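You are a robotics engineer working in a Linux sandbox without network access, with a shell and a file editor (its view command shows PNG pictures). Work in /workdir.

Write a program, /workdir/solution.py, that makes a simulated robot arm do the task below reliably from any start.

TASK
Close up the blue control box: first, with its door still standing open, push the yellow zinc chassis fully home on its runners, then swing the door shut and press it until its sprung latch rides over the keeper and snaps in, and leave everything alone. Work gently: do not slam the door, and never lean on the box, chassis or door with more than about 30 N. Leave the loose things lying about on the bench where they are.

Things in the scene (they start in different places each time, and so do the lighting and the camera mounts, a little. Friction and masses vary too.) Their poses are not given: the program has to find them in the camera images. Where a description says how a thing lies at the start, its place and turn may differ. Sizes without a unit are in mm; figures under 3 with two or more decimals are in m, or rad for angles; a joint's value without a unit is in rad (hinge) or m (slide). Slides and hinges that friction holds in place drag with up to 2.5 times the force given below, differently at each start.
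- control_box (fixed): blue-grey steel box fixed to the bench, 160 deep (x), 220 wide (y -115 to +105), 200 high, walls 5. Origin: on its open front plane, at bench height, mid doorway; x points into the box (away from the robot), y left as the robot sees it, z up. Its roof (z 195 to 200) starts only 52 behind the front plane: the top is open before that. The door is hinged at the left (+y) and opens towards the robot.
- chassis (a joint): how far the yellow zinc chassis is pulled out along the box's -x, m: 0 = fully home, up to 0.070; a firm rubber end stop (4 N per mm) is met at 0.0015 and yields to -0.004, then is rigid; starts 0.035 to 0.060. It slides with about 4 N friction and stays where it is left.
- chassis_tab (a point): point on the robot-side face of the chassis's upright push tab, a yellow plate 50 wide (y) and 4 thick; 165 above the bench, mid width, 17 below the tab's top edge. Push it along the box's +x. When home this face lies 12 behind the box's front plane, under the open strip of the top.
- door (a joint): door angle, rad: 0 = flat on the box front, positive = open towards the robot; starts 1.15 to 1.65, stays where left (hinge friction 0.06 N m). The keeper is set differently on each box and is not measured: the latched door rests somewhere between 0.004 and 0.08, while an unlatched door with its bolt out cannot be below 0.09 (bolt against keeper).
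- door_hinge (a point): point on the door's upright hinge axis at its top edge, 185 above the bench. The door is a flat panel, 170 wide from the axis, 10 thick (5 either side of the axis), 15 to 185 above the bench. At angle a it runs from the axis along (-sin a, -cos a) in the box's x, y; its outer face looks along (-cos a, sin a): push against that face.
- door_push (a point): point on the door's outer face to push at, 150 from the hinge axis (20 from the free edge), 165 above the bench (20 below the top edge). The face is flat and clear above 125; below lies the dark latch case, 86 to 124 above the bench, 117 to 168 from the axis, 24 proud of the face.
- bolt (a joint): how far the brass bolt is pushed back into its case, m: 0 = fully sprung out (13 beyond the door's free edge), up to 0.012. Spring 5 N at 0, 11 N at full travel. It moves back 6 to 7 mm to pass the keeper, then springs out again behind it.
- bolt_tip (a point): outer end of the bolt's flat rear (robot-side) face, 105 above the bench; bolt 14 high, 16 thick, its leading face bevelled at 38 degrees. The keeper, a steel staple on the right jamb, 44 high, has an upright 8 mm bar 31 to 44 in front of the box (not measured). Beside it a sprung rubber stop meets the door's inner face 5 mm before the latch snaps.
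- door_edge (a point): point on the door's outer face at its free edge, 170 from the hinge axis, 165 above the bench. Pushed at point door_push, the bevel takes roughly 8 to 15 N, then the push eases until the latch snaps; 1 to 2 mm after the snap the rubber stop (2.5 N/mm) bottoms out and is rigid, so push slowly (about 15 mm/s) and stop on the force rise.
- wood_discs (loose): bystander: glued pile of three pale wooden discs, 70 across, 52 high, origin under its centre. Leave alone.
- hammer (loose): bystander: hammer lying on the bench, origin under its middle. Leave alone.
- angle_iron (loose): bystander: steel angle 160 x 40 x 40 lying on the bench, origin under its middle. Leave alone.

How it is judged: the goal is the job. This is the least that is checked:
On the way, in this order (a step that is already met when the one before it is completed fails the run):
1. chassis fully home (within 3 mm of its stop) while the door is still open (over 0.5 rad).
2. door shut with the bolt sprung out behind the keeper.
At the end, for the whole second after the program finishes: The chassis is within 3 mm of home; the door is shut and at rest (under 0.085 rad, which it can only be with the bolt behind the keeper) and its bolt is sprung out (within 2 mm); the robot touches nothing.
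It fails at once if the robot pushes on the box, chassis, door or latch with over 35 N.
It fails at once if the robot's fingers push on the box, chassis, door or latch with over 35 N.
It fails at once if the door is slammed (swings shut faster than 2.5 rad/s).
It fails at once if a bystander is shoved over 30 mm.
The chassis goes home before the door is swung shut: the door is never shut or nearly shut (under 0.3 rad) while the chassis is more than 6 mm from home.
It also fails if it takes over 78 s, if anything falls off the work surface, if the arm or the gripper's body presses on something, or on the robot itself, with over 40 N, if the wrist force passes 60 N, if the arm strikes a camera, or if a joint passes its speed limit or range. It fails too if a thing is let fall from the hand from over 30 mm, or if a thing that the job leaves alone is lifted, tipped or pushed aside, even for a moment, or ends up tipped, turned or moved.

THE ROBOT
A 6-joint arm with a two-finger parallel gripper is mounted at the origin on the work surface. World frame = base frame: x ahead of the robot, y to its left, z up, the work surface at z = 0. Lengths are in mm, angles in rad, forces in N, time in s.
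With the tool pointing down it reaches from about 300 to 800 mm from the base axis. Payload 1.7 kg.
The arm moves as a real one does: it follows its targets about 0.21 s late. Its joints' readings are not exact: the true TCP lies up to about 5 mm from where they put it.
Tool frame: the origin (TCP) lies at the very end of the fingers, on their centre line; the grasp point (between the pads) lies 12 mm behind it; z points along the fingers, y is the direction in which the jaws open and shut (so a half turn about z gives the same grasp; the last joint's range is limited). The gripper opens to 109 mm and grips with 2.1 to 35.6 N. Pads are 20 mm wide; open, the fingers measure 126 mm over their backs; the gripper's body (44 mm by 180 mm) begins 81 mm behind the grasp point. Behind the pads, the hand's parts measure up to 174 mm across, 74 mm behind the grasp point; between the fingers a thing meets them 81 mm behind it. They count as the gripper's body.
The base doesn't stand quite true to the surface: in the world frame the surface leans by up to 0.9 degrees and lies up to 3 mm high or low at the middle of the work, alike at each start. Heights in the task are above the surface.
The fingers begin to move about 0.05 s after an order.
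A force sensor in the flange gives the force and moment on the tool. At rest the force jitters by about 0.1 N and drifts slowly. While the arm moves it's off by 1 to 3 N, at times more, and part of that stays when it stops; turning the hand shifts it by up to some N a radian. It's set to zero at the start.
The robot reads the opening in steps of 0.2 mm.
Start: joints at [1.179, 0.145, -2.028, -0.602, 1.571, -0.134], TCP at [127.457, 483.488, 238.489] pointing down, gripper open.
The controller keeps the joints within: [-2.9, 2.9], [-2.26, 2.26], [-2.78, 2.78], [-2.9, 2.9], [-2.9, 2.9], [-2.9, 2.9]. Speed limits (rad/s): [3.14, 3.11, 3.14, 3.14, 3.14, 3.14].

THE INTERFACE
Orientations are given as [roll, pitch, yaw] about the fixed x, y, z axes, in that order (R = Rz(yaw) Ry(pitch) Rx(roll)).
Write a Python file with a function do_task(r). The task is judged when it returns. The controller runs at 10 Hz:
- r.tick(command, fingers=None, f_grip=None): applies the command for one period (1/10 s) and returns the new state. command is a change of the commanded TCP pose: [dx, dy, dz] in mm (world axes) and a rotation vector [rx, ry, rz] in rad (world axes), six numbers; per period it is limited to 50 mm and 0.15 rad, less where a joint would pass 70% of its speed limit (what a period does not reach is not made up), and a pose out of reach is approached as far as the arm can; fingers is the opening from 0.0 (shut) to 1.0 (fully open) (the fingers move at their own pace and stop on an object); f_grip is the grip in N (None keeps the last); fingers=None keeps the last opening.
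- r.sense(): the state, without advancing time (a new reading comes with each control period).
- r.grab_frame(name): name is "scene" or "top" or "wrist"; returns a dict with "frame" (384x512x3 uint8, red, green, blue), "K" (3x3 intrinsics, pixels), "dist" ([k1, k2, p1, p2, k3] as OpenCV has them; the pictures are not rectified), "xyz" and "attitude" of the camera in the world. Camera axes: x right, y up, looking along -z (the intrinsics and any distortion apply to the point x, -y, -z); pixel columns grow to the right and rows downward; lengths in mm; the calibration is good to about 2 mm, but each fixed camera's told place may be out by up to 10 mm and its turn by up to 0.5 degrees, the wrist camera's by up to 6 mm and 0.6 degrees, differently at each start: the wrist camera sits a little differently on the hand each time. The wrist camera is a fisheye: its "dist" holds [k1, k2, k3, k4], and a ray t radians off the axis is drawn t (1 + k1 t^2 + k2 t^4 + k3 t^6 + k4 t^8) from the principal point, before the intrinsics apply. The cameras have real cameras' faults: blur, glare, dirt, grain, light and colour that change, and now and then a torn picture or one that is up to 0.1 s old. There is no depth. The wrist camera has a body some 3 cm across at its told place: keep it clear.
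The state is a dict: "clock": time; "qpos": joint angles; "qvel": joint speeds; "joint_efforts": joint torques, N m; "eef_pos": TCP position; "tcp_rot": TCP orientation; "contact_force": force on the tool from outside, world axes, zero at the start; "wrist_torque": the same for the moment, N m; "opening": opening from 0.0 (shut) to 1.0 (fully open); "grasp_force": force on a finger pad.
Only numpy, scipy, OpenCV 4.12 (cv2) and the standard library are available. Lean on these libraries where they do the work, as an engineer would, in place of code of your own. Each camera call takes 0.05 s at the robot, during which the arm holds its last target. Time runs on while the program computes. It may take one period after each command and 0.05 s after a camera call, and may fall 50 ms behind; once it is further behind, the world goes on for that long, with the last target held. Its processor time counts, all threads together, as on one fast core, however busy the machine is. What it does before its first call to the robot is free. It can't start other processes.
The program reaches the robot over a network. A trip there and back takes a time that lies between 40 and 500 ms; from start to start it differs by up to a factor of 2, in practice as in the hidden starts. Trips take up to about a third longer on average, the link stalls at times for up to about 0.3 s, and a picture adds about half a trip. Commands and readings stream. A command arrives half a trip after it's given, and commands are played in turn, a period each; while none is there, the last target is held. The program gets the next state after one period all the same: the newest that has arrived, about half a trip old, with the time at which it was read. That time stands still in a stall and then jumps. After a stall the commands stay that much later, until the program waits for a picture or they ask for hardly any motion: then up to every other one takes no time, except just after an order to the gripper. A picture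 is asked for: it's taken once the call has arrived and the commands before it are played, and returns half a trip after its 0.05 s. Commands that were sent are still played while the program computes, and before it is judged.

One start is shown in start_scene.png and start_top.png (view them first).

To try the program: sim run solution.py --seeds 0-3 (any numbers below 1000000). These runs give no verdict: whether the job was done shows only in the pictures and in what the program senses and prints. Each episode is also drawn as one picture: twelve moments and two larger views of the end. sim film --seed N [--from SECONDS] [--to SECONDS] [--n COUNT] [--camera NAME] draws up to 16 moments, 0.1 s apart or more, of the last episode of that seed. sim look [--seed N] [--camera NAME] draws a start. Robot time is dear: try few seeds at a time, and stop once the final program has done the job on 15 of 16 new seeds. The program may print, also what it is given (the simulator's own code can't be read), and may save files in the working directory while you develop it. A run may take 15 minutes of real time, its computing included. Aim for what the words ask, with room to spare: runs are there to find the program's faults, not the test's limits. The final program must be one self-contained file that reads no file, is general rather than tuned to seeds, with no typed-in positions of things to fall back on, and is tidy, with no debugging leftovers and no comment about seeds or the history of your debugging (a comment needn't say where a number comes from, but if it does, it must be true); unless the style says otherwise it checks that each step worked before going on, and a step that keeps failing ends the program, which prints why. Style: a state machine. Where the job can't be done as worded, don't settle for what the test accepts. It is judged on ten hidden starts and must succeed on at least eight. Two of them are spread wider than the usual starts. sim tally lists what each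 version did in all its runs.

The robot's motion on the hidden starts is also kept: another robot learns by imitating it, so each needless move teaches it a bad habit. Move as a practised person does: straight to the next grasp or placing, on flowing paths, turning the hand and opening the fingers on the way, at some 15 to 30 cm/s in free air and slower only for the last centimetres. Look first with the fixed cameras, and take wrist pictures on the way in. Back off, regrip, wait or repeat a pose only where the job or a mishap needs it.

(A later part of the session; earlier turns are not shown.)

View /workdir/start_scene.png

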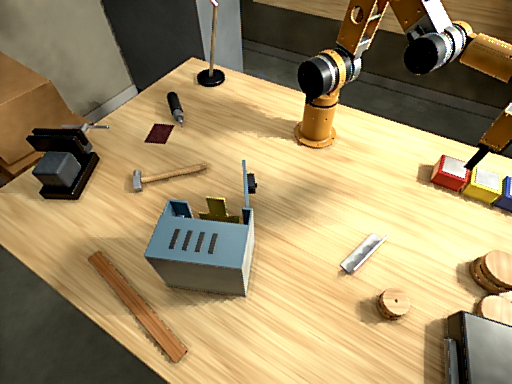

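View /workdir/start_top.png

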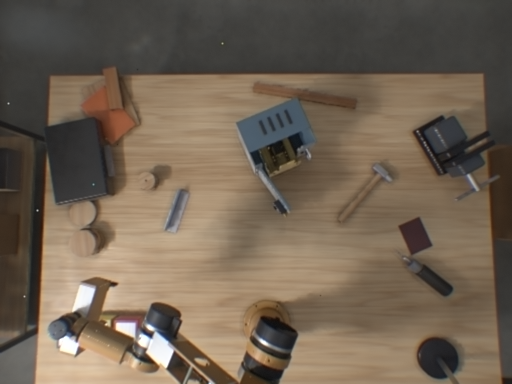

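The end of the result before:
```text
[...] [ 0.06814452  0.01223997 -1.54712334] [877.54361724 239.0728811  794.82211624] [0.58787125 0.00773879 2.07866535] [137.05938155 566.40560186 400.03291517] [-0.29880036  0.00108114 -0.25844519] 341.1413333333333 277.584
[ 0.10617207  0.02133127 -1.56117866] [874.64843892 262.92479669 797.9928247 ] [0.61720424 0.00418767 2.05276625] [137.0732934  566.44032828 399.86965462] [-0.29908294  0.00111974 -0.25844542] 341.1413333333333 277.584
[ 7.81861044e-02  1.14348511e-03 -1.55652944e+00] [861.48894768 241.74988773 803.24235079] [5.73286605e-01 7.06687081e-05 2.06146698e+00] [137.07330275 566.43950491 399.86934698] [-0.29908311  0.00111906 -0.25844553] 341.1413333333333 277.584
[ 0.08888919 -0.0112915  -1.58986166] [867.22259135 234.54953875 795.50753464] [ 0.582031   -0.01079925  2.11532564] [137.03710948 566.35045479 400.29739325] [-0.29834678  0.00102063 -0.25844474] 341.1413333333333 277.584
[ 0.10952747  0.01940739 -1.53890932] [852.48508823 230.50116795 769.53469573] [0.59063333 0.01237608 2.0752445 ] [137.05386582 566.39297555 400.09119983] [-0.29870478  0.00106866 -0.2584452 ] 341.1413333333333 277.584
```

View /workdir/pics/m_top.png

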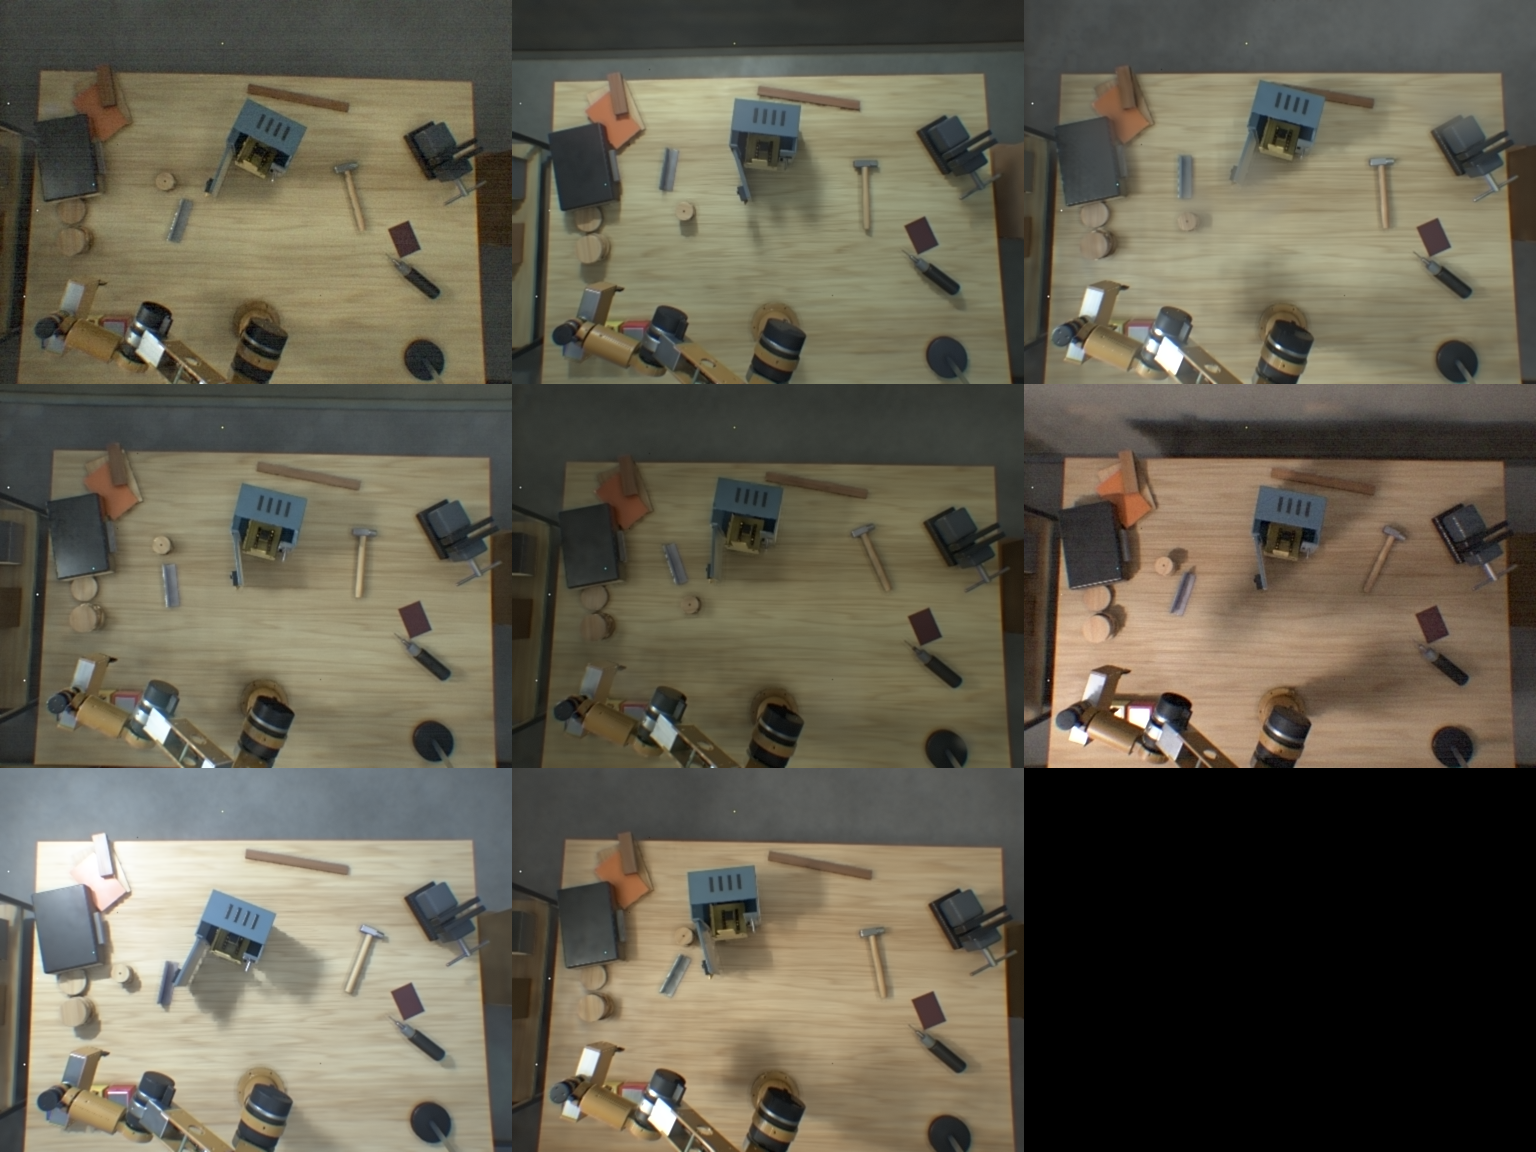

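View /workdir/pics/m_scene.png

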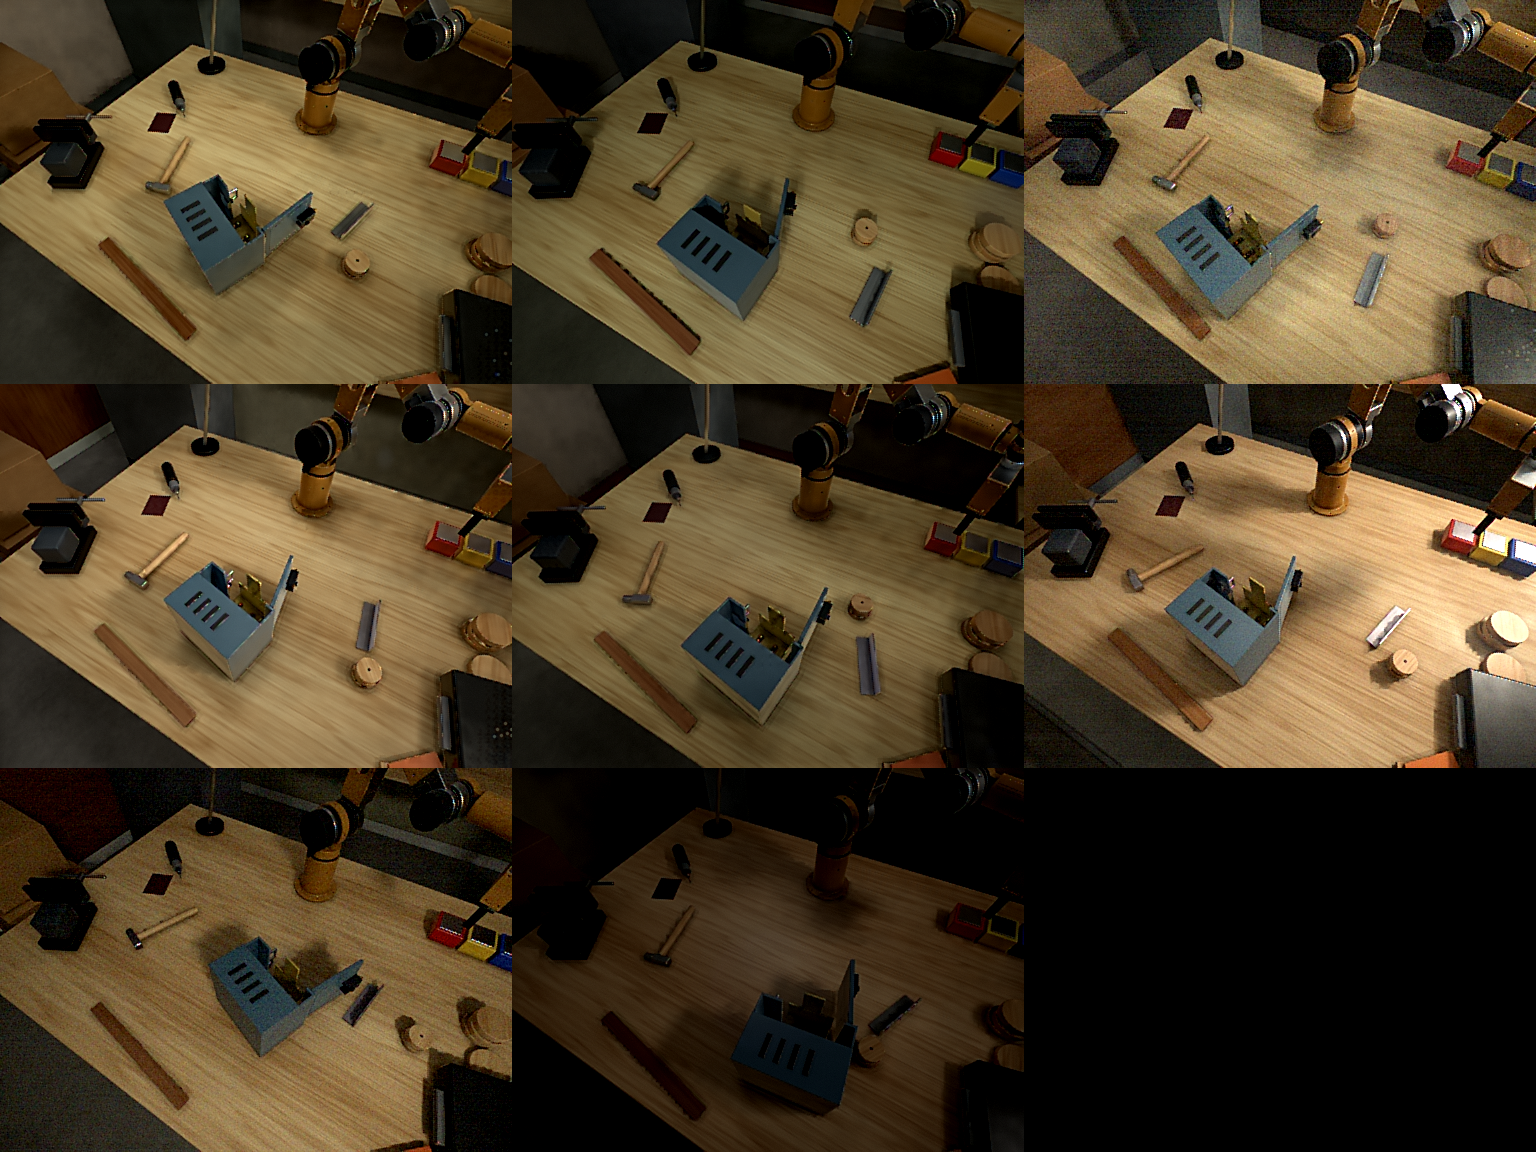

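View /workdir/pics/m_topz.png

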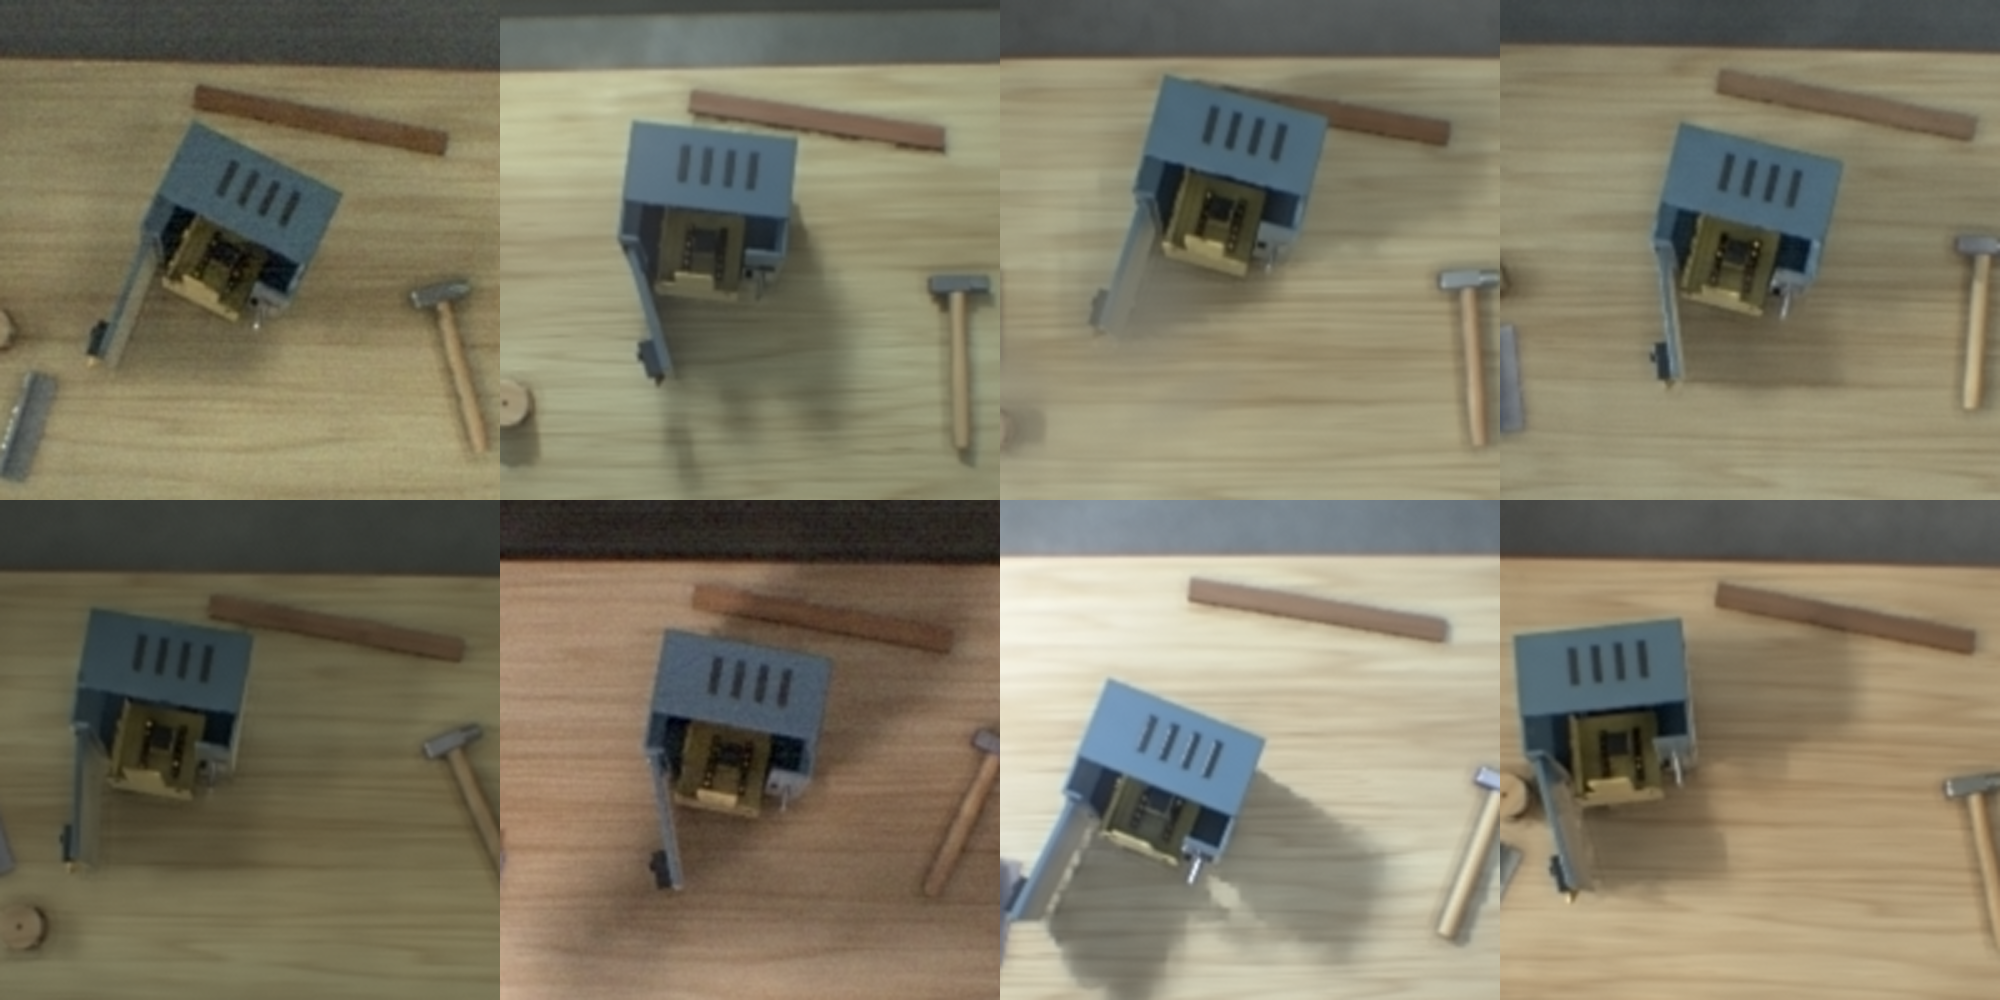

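```bash
cd /workdir; cat > dev/vis.py <<'E'
import cv2, numpy as np
from scipy.spatial.transform import Rotation as Rot
class View:
    def __init__(s,shot):
        s.img=shot['frame']; s.K=np.asarray(shot['K'],float); s.dist=np.asarray(shot['dist'],float)
        s.pos=np.asarray(shot['xyz'],float)
        s.R=Rot.from_euler('xyz',shot['attitude']).as_matrix()@np.diag([1,-1,-1.])
    def project(s,P):
        c=(np.asarray(P,float).reshape(-1,3)-s.pos)@s.R
        if len(s.dist)==4:
            r=np.hypot(c[:,0],c[:,1])+1e-9; t=np.arctan2(r,c[:,2]); k=s.dist
            f=t*(1+t*t*(k[0]+t*t*(k[1]+t*t*(k[2]+t*t*k[3]))))/r
        else:
            r2=(c[:,0]**2+c[:,1]**2)/c[:,2]**2; k=s.dist
            f=(1+r2*(k[0]+r2*(k[1]+r2*k[4])))/c[:,2]
        return c[:,:2]*f[:,None]*[s.K[0,0],s.K[1,1]]+s.K[:2,2]
    def sample(s,P,img=None):
        uv=s.project(P).astype(np.float32).reshape(P.shape[:-1]+(2,))
        return cv2.remap(s.img if img is None else img,uv,None,cv2.INTER_LINEAR,borderMode=cv2.BORDER_REPLICATE)
def to_world(pose,P):
    c,s=np.cos(pose[2]),np.sin(pose[2])
    return np.asarray(P,float)@np.array([[c,s,0],[-s,c,0],[0,0,1]])+[pose[0],pose[1],pose[3] if len(pose)>3 else 0]
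def coarse(v):
    step=4.
    xs=np.arange(250,950,step); ys=np.arange(-450,450,step)
    X,Y=np.meshgrid(xs,ys)
    im=v.sample(np.stack([X,Y,X*0+200],-1)).astype(np.float32)
    im=np.log(cv2.GaussianBlur(im,(0,0),.8)+8)
    blue=im[...,2]-im[...,0]
    best=None
    g=np.arange(-36,37)*step; gx,gy=np.meshgrid(g,g)
    for yaw in np.arange(-1,1.01,.05):
        u=gx*np.cos(yaw)+gy*np.sin(yaw); w=-gx*np.sin(yaw)+gy*np.cos(yaw)
        inside=(abs(u)<54)&(abs(w)<110); ring=(abs(u)<74)&(abs(w)<130)&~inside&(u>-54)
        T=(inside/inside.sum()-ring/ring.sum()).astype(np.float32)
        sc=cv2.filter2D(blue,-1,T)
        _,m,_,l=cv2.minMaxLoc(sc)
        if best is None or m>best[0]: best=(m,xs[l[0]],ys[l[1]],yaw)
    m,x,y,yaw=best
    o=to_world([x,y,yaw],[-106,5,0])
    return np.array([o[0],o[1],yaw]),m
E
cat > dev/t1.py <<'E'
import sys; sys.path.insert(0,'dev')
from vis import *
import pickle,time
out=[]
for i in range(8):
    d=pickle.load(open(f'data/still_{i}.pkl','rb')); v=View(d['top']); t=time.time(); p,m=coarse(v); print(p,m,time.time()-t)
    X,Y=np.meshgrid(np.arange(-220,200,1.),np.arange(180,-180,-1.))
    im=v.sample(to_world(p,np.stack([X,Y,X*0+200],-1)))[:,:,::-1].copy()
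    cv2.rectangle(im,(272,75),(380,295),(0,0,255),1)
    out.append(im)
cv2.imwrite('pics/a.png',np.vstack([np.hstack(out[:4]),np.hstack(out[4:])]))
E
python3 dev/t1.py
```

View /workdir/pics/a.png

```text
[ 6.18245837e+02  2.56674689e+01 -5.50000000e-01] 0.5283179879188538 0.0778810977935791
[ 6.17028726e+02  4.55573630e+01 -1.00000000e-01] 0.4707239270210266 0.08077526092529297
[ 6.66211933e+02  1.41018244e+01 -3.00000000e-01] 0.5259214043617249 0.0812981128692627
[ 5.87106289e+02  1.59592820e+01 -2.00000000e-01] 0.5003832578659058 0.08038544654846191
[ 6.33937456e+02  1.18784297e+02 -1.50000000e-01] 0.5266993045806885 0.08150267601013184
[ 6.09028726e+02 -1.04426370e+01 -1.00000000e-01] 0.5368747115135193 0.07567095756530762
[ 5.10314626e+02  1.11883649e+02 -4.00000000e-01] 0.4914168119430542 0.07596898078918457
[6.12030391e+02 1.84392679e+02 1.00000000e-01] 0.5196152329444885 0.07468819618225098
```

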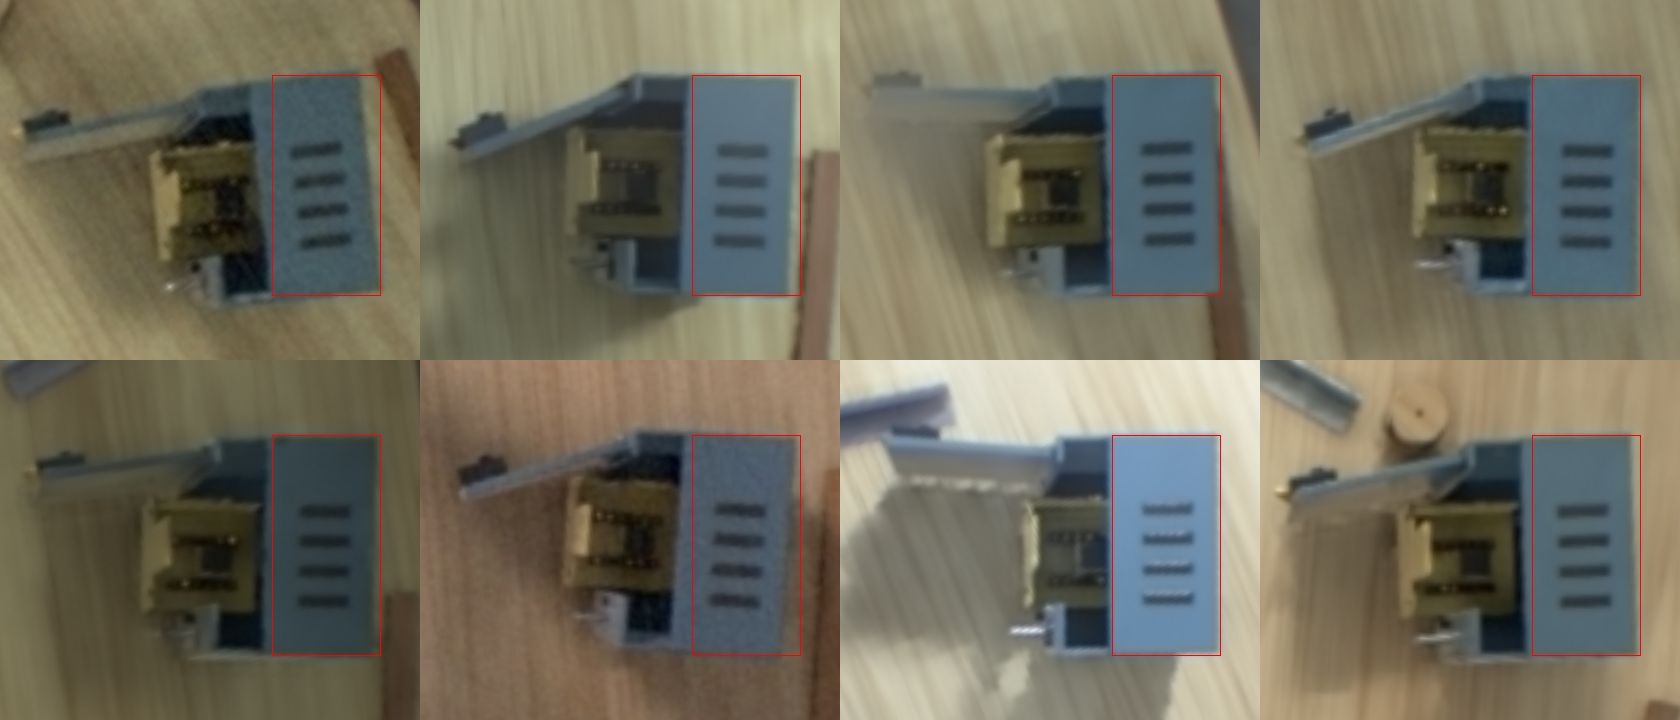

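```bash
cd /workdir; cat dev/vis.py > dev/survey.py; cat >> dev/survey.py <<'E'
import pickle,os
def do_task(r):
    s=r.sense(); log=[]; shots=[]
    top=r.grab_frame('top'); sc=r.grab_frame('scene'); p,m=coarse(View(top))
    cmd=np.array(s['eef_pos']); R=Rot.from_euler('xyz',s['tcp_rot'])
    def go(P,Rt,T):
        nonlocal cmd,R
        n=int(T*10); d=P-cmd; w=(Rt*R.inv()).as_rotvec()
        u=np.linspace(0,1,n+1); u=u*u*(3-2*u); c0=cmd
        for k,du in enumerate(np.diff(u)):
            st=r.tick(np.r_[d*du,w*du],fingers=0.0); log.append((c0+d*u[k+1],st))
        cmd=P;R=Rt
        for k in range(6): log.append((cmd,r.tick(np.zeros(6))))
        shots.append((r.grab_frame('wrist'),r.grab_frame('scene'),r.grab_frame('top'),r.sense()))
    Rt=Rot.from_euler('xyz',[np.pi,0,p[2]])
    go(to_world(p,[-140,120,270]),Rt,2.8)
    go(to_world(p,[-90,0,230]),Rt,1)
    go(to_world(p,[-180,-60,230]),Rt,1)
    go(to_world(p,[-60,0,240]),Rot.from_euler('xyz',[np.pi,0,p[2]+1.2]),1.6)
    i=0
    while os.path.exists(f'/workdir/data/sv_{i}.pkl'): i+=1
    pickle.dump(dict(top=top,scene=sc,p=p,log=log,shots=shots),open(f'/workdir/data/sv_{i}.pkl','wb')); print(i,p)
E
sim run dev/survey.py --seeds 3-4
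python3 - <<'E'
import pickle,cv2,numpy as np
np.set_printoptions(precision=2,suppress=True,linewidth=200)
for i in (0,1):
    d=pickle.load(open(f'/workdir/data/sv_{i}.pkl','rb'))
    ims=[cv2.resize(s[0]['frame'][:,:,::-1],None,fx=2,fy=2,interpolation=cv2.INTER_CUBIC) for s in d['shots']]
    cv2.imwrite(f'/workdir/pics/a{i}.png',np.vstack([np.hstack(ims[:2]),np.hstack(ims[2:])]))
ims=[cv2.resize(s[1]['frame'][:290,60:444,::-1],None,fx=2.6,fy=2.6,interpolation=cv2.INTER_CUBIC) for s in d['shots']]
cv2.imwrite(f'/workdir/pics/a2.png',np.vstack([np.hstack(ims[:2]),np.hstack(ims[2:])]))
for c,s in d['log']: print(round(s['clock'],2),c,s['eef_pos']-c,s['contact_force'],round(s['opening'],2),round(s['grasp_force'],1))
E
```

View /workdir/pics/a0.png

View /workdir/pics/a2.png

```text
seed 3: ran (13.4 s)
  peaks (forces smoothed over 0.04 s; joint_speed as a share of its limit): {'wrist_N': 0.45, 'joint_speed': 0.31}
  printed:
    1 [ 5.87106289e+02  1.59592820e+01 -2.00000000e-01]
seed 4: ran (12.51 s)
  peaks (forces smoothed over 0.04 s; joint_speed as a share of its limit): {'wrist_N': 0.58, 'joint_speed': 0.32}
  printed:
    0 [ 6.33937456e+02  1.18784297e+02 -1.50000000e-01]
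seed 3 drawn, picture: /workdir/pics/film_10_3.png
seed 4 drawn, picture: /workdir/pics/film_10_4.png
2 run
0.53 [128.56 481.86 237.77] [-1.26  1.2  -0.  ] [-0.14 -0.31  0.21] 1.0 0.0
0.62 [132.32 478.37 238.12] [-5.01  4.7  -0.12] [-0.12 -0.33  0.24] 0.98 0.0
0.72 [138.35 472.78 238.69] [-11.04  10.33  -0.35] [-0.13 -0.11 -0.49] 0.87 0.0
0.82 [146.46 465.24 239.44] [-17.59  17.29   0.09] [-0.14  0.94 -1.2 ] 0.71 0.0
0.91 [156.47 455.95 240.38] [-24.56  23.81  -0.63] [-0.3   1.12 -0.85] 0.59 0.0
1.02 [168.18 445.08 241.47] [-30.07  28.75  -1.58] [-0.37  0.98 -0.75] 0.44 0.0
1.12 [181.41 432.8  242.71] [-35.73  34.23  -2.1 ] [ 0.88  0.66 -1.58] 0.29 0.0
1.2 [195.96 419.29 244.07] [-42.51  40.87  -2.61] [-0.6  -0.17 -1.02] 0.17 0.0
1.32 [211.65 404.72 245.53] [-46.44  45.21  -2.53] [-0.58  0.1   0.05] 0.03 0.0
1.43 [228.28 389.28 247.08] [-50.79  49.14  -3.19] [0.66 0.12 0.63] 0.0 0.0
1.52 [245.67 373.13 248.71] [-54.73  52.93  -3.52] [-1.19 -1.58 -0.8 ] 0.0 0.0
1.61 [263.63 356.45 250.38] [-60.3   58.22  -3.98] [-1.11 -0.94  1.75] 0.0 0.0
1.73 [281.97 339.43 252.1 ] [-59.95  58.09  -3.83] [ 1.96 -1.02  1.42] 0.0 0.0
1.82 [300.5  322.22 253.83] [-62.99  60.99  -4.08] [ 0.23 -0.52 -0.62] 0.0 0.0
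1.93 [319.03 305.02 255.56] [-62.46  60.61  -3.96] [ 0.66 -1.56 -1.22] 0.0 0.0
2.02 [337.37 287.99 257.27] [-64.27  62.33  -4.1 ] [-0.65  1.14  0.75] 0.0 0.0
2.12 [355.33 271.31 258.95] [-62.57  60.47  -4.18] [-0.34 -0.8   0.96] 0.0 0.0
2.23 [372.73 255.17 260.57] [-62.8   58.57  -5.95] [ 0.63 -1.02  0.29] 0.0 0.0
2.32 [389.36 239.72 262.12] [-63.63  57.84  -6.81] [ 1.49 -1.52 -1.3 ] 0.0 0.0
2.41 [405.05 225.15 263.59] [-62.66  57.22  -4.9 ] [-0.4  -1.79  2.35] 0.0 0.0
2.49 [419.6  211.64 264.95] [-62.42  57.14  -3.87] [-1.   -2.14 -1.12] 0.0 0.0
2.62 [432.83 199.36 266.18] [-54.51  49.62  -3.13] [-0.25 -0.74 -2.07] 0.0 0.0
2.72 [444.54 188.49 267.27] [-50.24  45.51  -2.81] [ 1.  -0.7 -1.1] 0.0 0.0
2.81 [454.55 179.2  268.21] [-46.45  41.87  -2.47] [ 0.3  -1.27 -0.79] 0.0 0.0
2.92 [462.66 171.67 268.97] [-39.54  35.31  -1.81] [-0.56 -1.   -1.53] 0.0 0.0
3.02 [468.69 166.07 269.53] [-32.2   28.34  -1.13] [-0.33 -2.21 -0.22] 0.0 0.0
3.12 [472.44 162.58 269.88] [-25.59  22.72  -0.53] [-1.68 -0.94 -0.49] 0.0 0.0
3.22 [473.74 161.38 270.  ] [-17.16  15.72  -0.14] [-0.15 -2.9   0.06] 0.0 0.0
3.31 [473.74 161.38 270.  ] [-10.33   9.7   -0.01] [ 0.17 -2.32 -0.11] 0.0 0.0
3.41 [473.74 161.38 270.  ] [-5.07  5.02  0.21] [-0.27 -1.73 -0.36] 0.0 0.0
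3.52 [473.74 161.38 270.  ] [-1.95  2.24  0.51] [-0.2  -1.42 -0.24] 0.0 0.0
3.62 [473.74 161.38 270.  ] [-0.77  1.23  0.72] [-0.26 -1.32 -0.78] 0.0 0.0
3.69 [473.74 161.38 270.  ] [-0.38  0.95  0.85] [-0.59 -1.27 -0.66] 0.0 0.0
3.8 [473.74 161.38 270.  ] [-0.12  0.76  0.93] [-0.39 -1.26 -0.6 ] 0.0 0.0
4.59 [474.44 157.81 268.88] [-0.51  3.98  1.96] [-0.47 -1.3  -0.33] 0.0 0.0
4.68 [476.35 148.12 265.84] [-2.42 13.68  5.  ] [-0.5  -1.06 -0.35] 0.0 0.0
4.79 [479.17 133.83 261.36] [-4.93 27.05  9.43] [-0.43 -0.97 -0.55] 0.0 0.0
4.89 [482.59 116.49 255.92] [-7.18 40.51 14.56] [-0.1  -0.01 -0.31] 0.0 0.0
4.97 [486.32  97.61 250.  ] [-9.78 54.38 19.03] [-0.53 -0.83 -0.59] 0.0 0.0
5.09 [490.04  78.73 244.08] [-11.03  59.75  20.09] [-0.16 -2.   -0.12] 0.0 0.0
5.2 [493.47  61.39 238.64] [-11.26  60.44  19.95] [-0.68 -1.57 -0.49] 0.0 0.0
5.3 [496.28  47.1  234.16] [-10.6   57.23  18.86] [ 0.7  -1.45 -1.15] 0.0 0.0
5.39 [498.2   37.41 231.12] [-9.37 50.81 16.82] [ 0.23 -1.11  0.49] 0.0 0.0
5.48 [498.9   33.84 230.  ] [-7.08 38.82 13.04] [-0.33 -1.32 -0.13] 0.0 0.0
5.58 [498.9   33.84 230.  ] [-4.2  23.52  8.19] [ 0.38 -1.67 -0.56] 0.0 0.0
5.7 [498.9   33.84 230.  ] [-1.77 10.31  3.84] [-0.43 -0.65  0.42] 0.0 0.0
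5.78 [498.9   33.84 230.  ] [-0.88  5.31  2.16] [ 0.7  -2.08 -0.44] 0.0 0.0
5.89 [498.9   33.84 230.  ] [-0.18  2.    1.26] [-0.36 -0.87 -0.54] 0.0 0.0
5.99 [498.9   33.84 230.  ] [0.09 1.24 1.24] [-0.32 -1.09 -0.5 ] 0.0 0.0
6.08 [498.9   33.84 230.  ] [0.16 0.96 1.19] [-0.2  -1.09 -0.73] 0.0 0.0
6.9 [496.1   32.69 230.  ] [2.99 1.54 0.84] [-0.   -1.13 -0.15] 0.0 0.0
7.0 [488.49  29.58 230.  ] [10.59  4.66  0.83] [ 0.14 -1.06  0.09] 0.0 0.0
7.11 [477.27  25.   230.  ] [21.05  8.93 -0.05] [ 0.6  -1.18 -0.01] 0.0 0.0
7.19 [463.66  19.43 230.  ] [32.1  13.6  -2.07] [ 0.52 -1.57 -0.63] 0.0 0.0
7.31 [448.84  13.38 230.  ] [39.61 16.77 -2.19] [ 0.27 -2.02 -1.26] 0.0 0.0
7.32 [434.02   7.32 230.  ] [53.77 22.54 -2.03] [ 0.14 -1.54 -0.58] 0.0 0.0
7.47 [420.4    1.76 230.  ] [50.57 20.95  0.  ] [ 1.57 -0.89 -0.01] 0.0 0.0
7.6 [409.19  -2.83 230.  ] [46.59 19.23  0.6 ] [ 0.16 -1.76  0.13] 0.0 0.0
7.71 [401.58  -5.94 230.  ] [40.75 16.82  0.51] [ 0.33 -1.87 -0.43] 0.0 0.0
7.8 [398.77  -7.08 230.  ] [31.68 13.04  0.67] [-0.39 -3.6   0.12] 0.0 0.0
7.91 [398.77  -7.08 230.  ] [19.35  7.65  1.48] [-0.64 -1.73  0.15] 0.0 0.0
8.0 [398.77  -7.08 230.  ] [11.45  4.06  2.32] [-0.6  -1.7  -0.28] 0.0 0.0
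8.1 [398.77  -7.08 230.  ] [5.91 1.71 2.63] [ 0.32 -1.76 -0.29] 0.0 0.0
8.2 [398.77  -7.08 230.  ] [2.77 0.81 1.87] [-0.17 -2.06 -0.68] 0.0 0.0
8.29 [398.77  -7.08 230.  ] [1.52 0.61 1.18] [ 0.22 -1.41 -0.11] 0.0 0.0
8.41 [398.77  -7.08 230.  ] [0.79 0.55 0.75] [ 0.61 -2.11 -0.3 ] 0.0 0.0
9.22 [400.23  -6.69 230.11] [-1.25  0.08  0.73] [ 0.12 -1.36 -0.62] 0.0 0.0
9.33 [404.34  -5.58 230.43] [-5.38 -1.03  0.38] [ 0.31 -1.5  -0.39] 0.0 0.0
9.43 [410.73  -3.86 230.92] [-11.77  -2.74  -0.1 ] [ 0.02 -1.48 -0.31] 0.0 0.0
9.53 [419.01  -1.62 231.56] [-20.02  -5.    -0.89] [-0.11 -1.79 -0.12] 0.0 0.0
9.63 [428.82   1.03 232.32] [-26.32  -7.38  -1.18] [-0.81 -1.41  0.07] 0.0 0.0
9.73 [439.76   3.98 233.16] [-31.54  -8.99  -1.64] [-0.17 -2.45 -0.06] 0.0 0.0
9.82 [451.46   7.14 234.07] [-36.46 -10.4   -2.07] [-0.38 -2.01 -0.29] 0.0 0.0
9.92 [463.54  10.4  235.  ] [-40.22 -11.57  -2.19] [ 0.02 -1.35  0.09] 0.0 0.0
10.02 [475.62  13.66 235.93] [-41.93 -12.24  -2.13] [-0.68 -0.53 -1.63] 0.0 0.0
10.12 [487.32  16.82 236.84] [-41.63 -12.25  -2.17] [-1.04 -0.17 -0.94] 0.0 0.0
10.23 [498.26  19.77 237.68] [-39.87 -11.89  -2.05] [ 0.16 -3.06 -0.31] 0.0 0.0
10.32 [508.06  22.42 238.44] [-39.78 -11.86  -2.11] [-0.6  -3.09 -0.26] 0.0 0.0
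10.42 [516.35  24.65 239.08] [-36.7  -11.06  -1.96] [-1.4  -2.05 -1.75] 0.0 0.0
10.53 [522.74  26.38 239.57] [-30.52  -9.43  -1.47] [-0.14 -0.72  0.15] 0.0 0.0
10.62 [526.85  27.49 239.89] [-26.25  -8.31  -1.18] [-0.28 -2.32 -1.6 ] 0.0 0.0
10.72 [528.3   27.88 240.  ] [-18.14  -6.13  -0.67] [ 1.1  -0.47 -1.78] 0.0 0.0
10.83 [528.3   27.88 240.  ] [-10.52  -4.08  -0.2 ] [-1.01  0.45 -0.45] 0.0 0.0
10.93 [528.3   27.88 240.  ] [-5.69 -2.76  0.08] [-0.   -0.74  0.14] 0.0 0.0
11.03 [528.3   27.88 240.  ] [-2.85 -1.81  0.37] [-0.34 -0.73 -0.52] 0.0 0.0
11.08 [528.3   27.88 240.  ] [-1.93 -1.35  0.57] [ 0.09 -0.09 -1.14] 0.0 0.0
11.23 [528.3   27.88 240.  ] [-0.58 -0.33  0.91] [-0.42 -0.89 -0.15] 0.0 0.0
11.32 [528.3   27.88 240.  ] [-0.28 -0.01  0.95] [-0.74 -0.83 -0.89] 0.0 0.0
```

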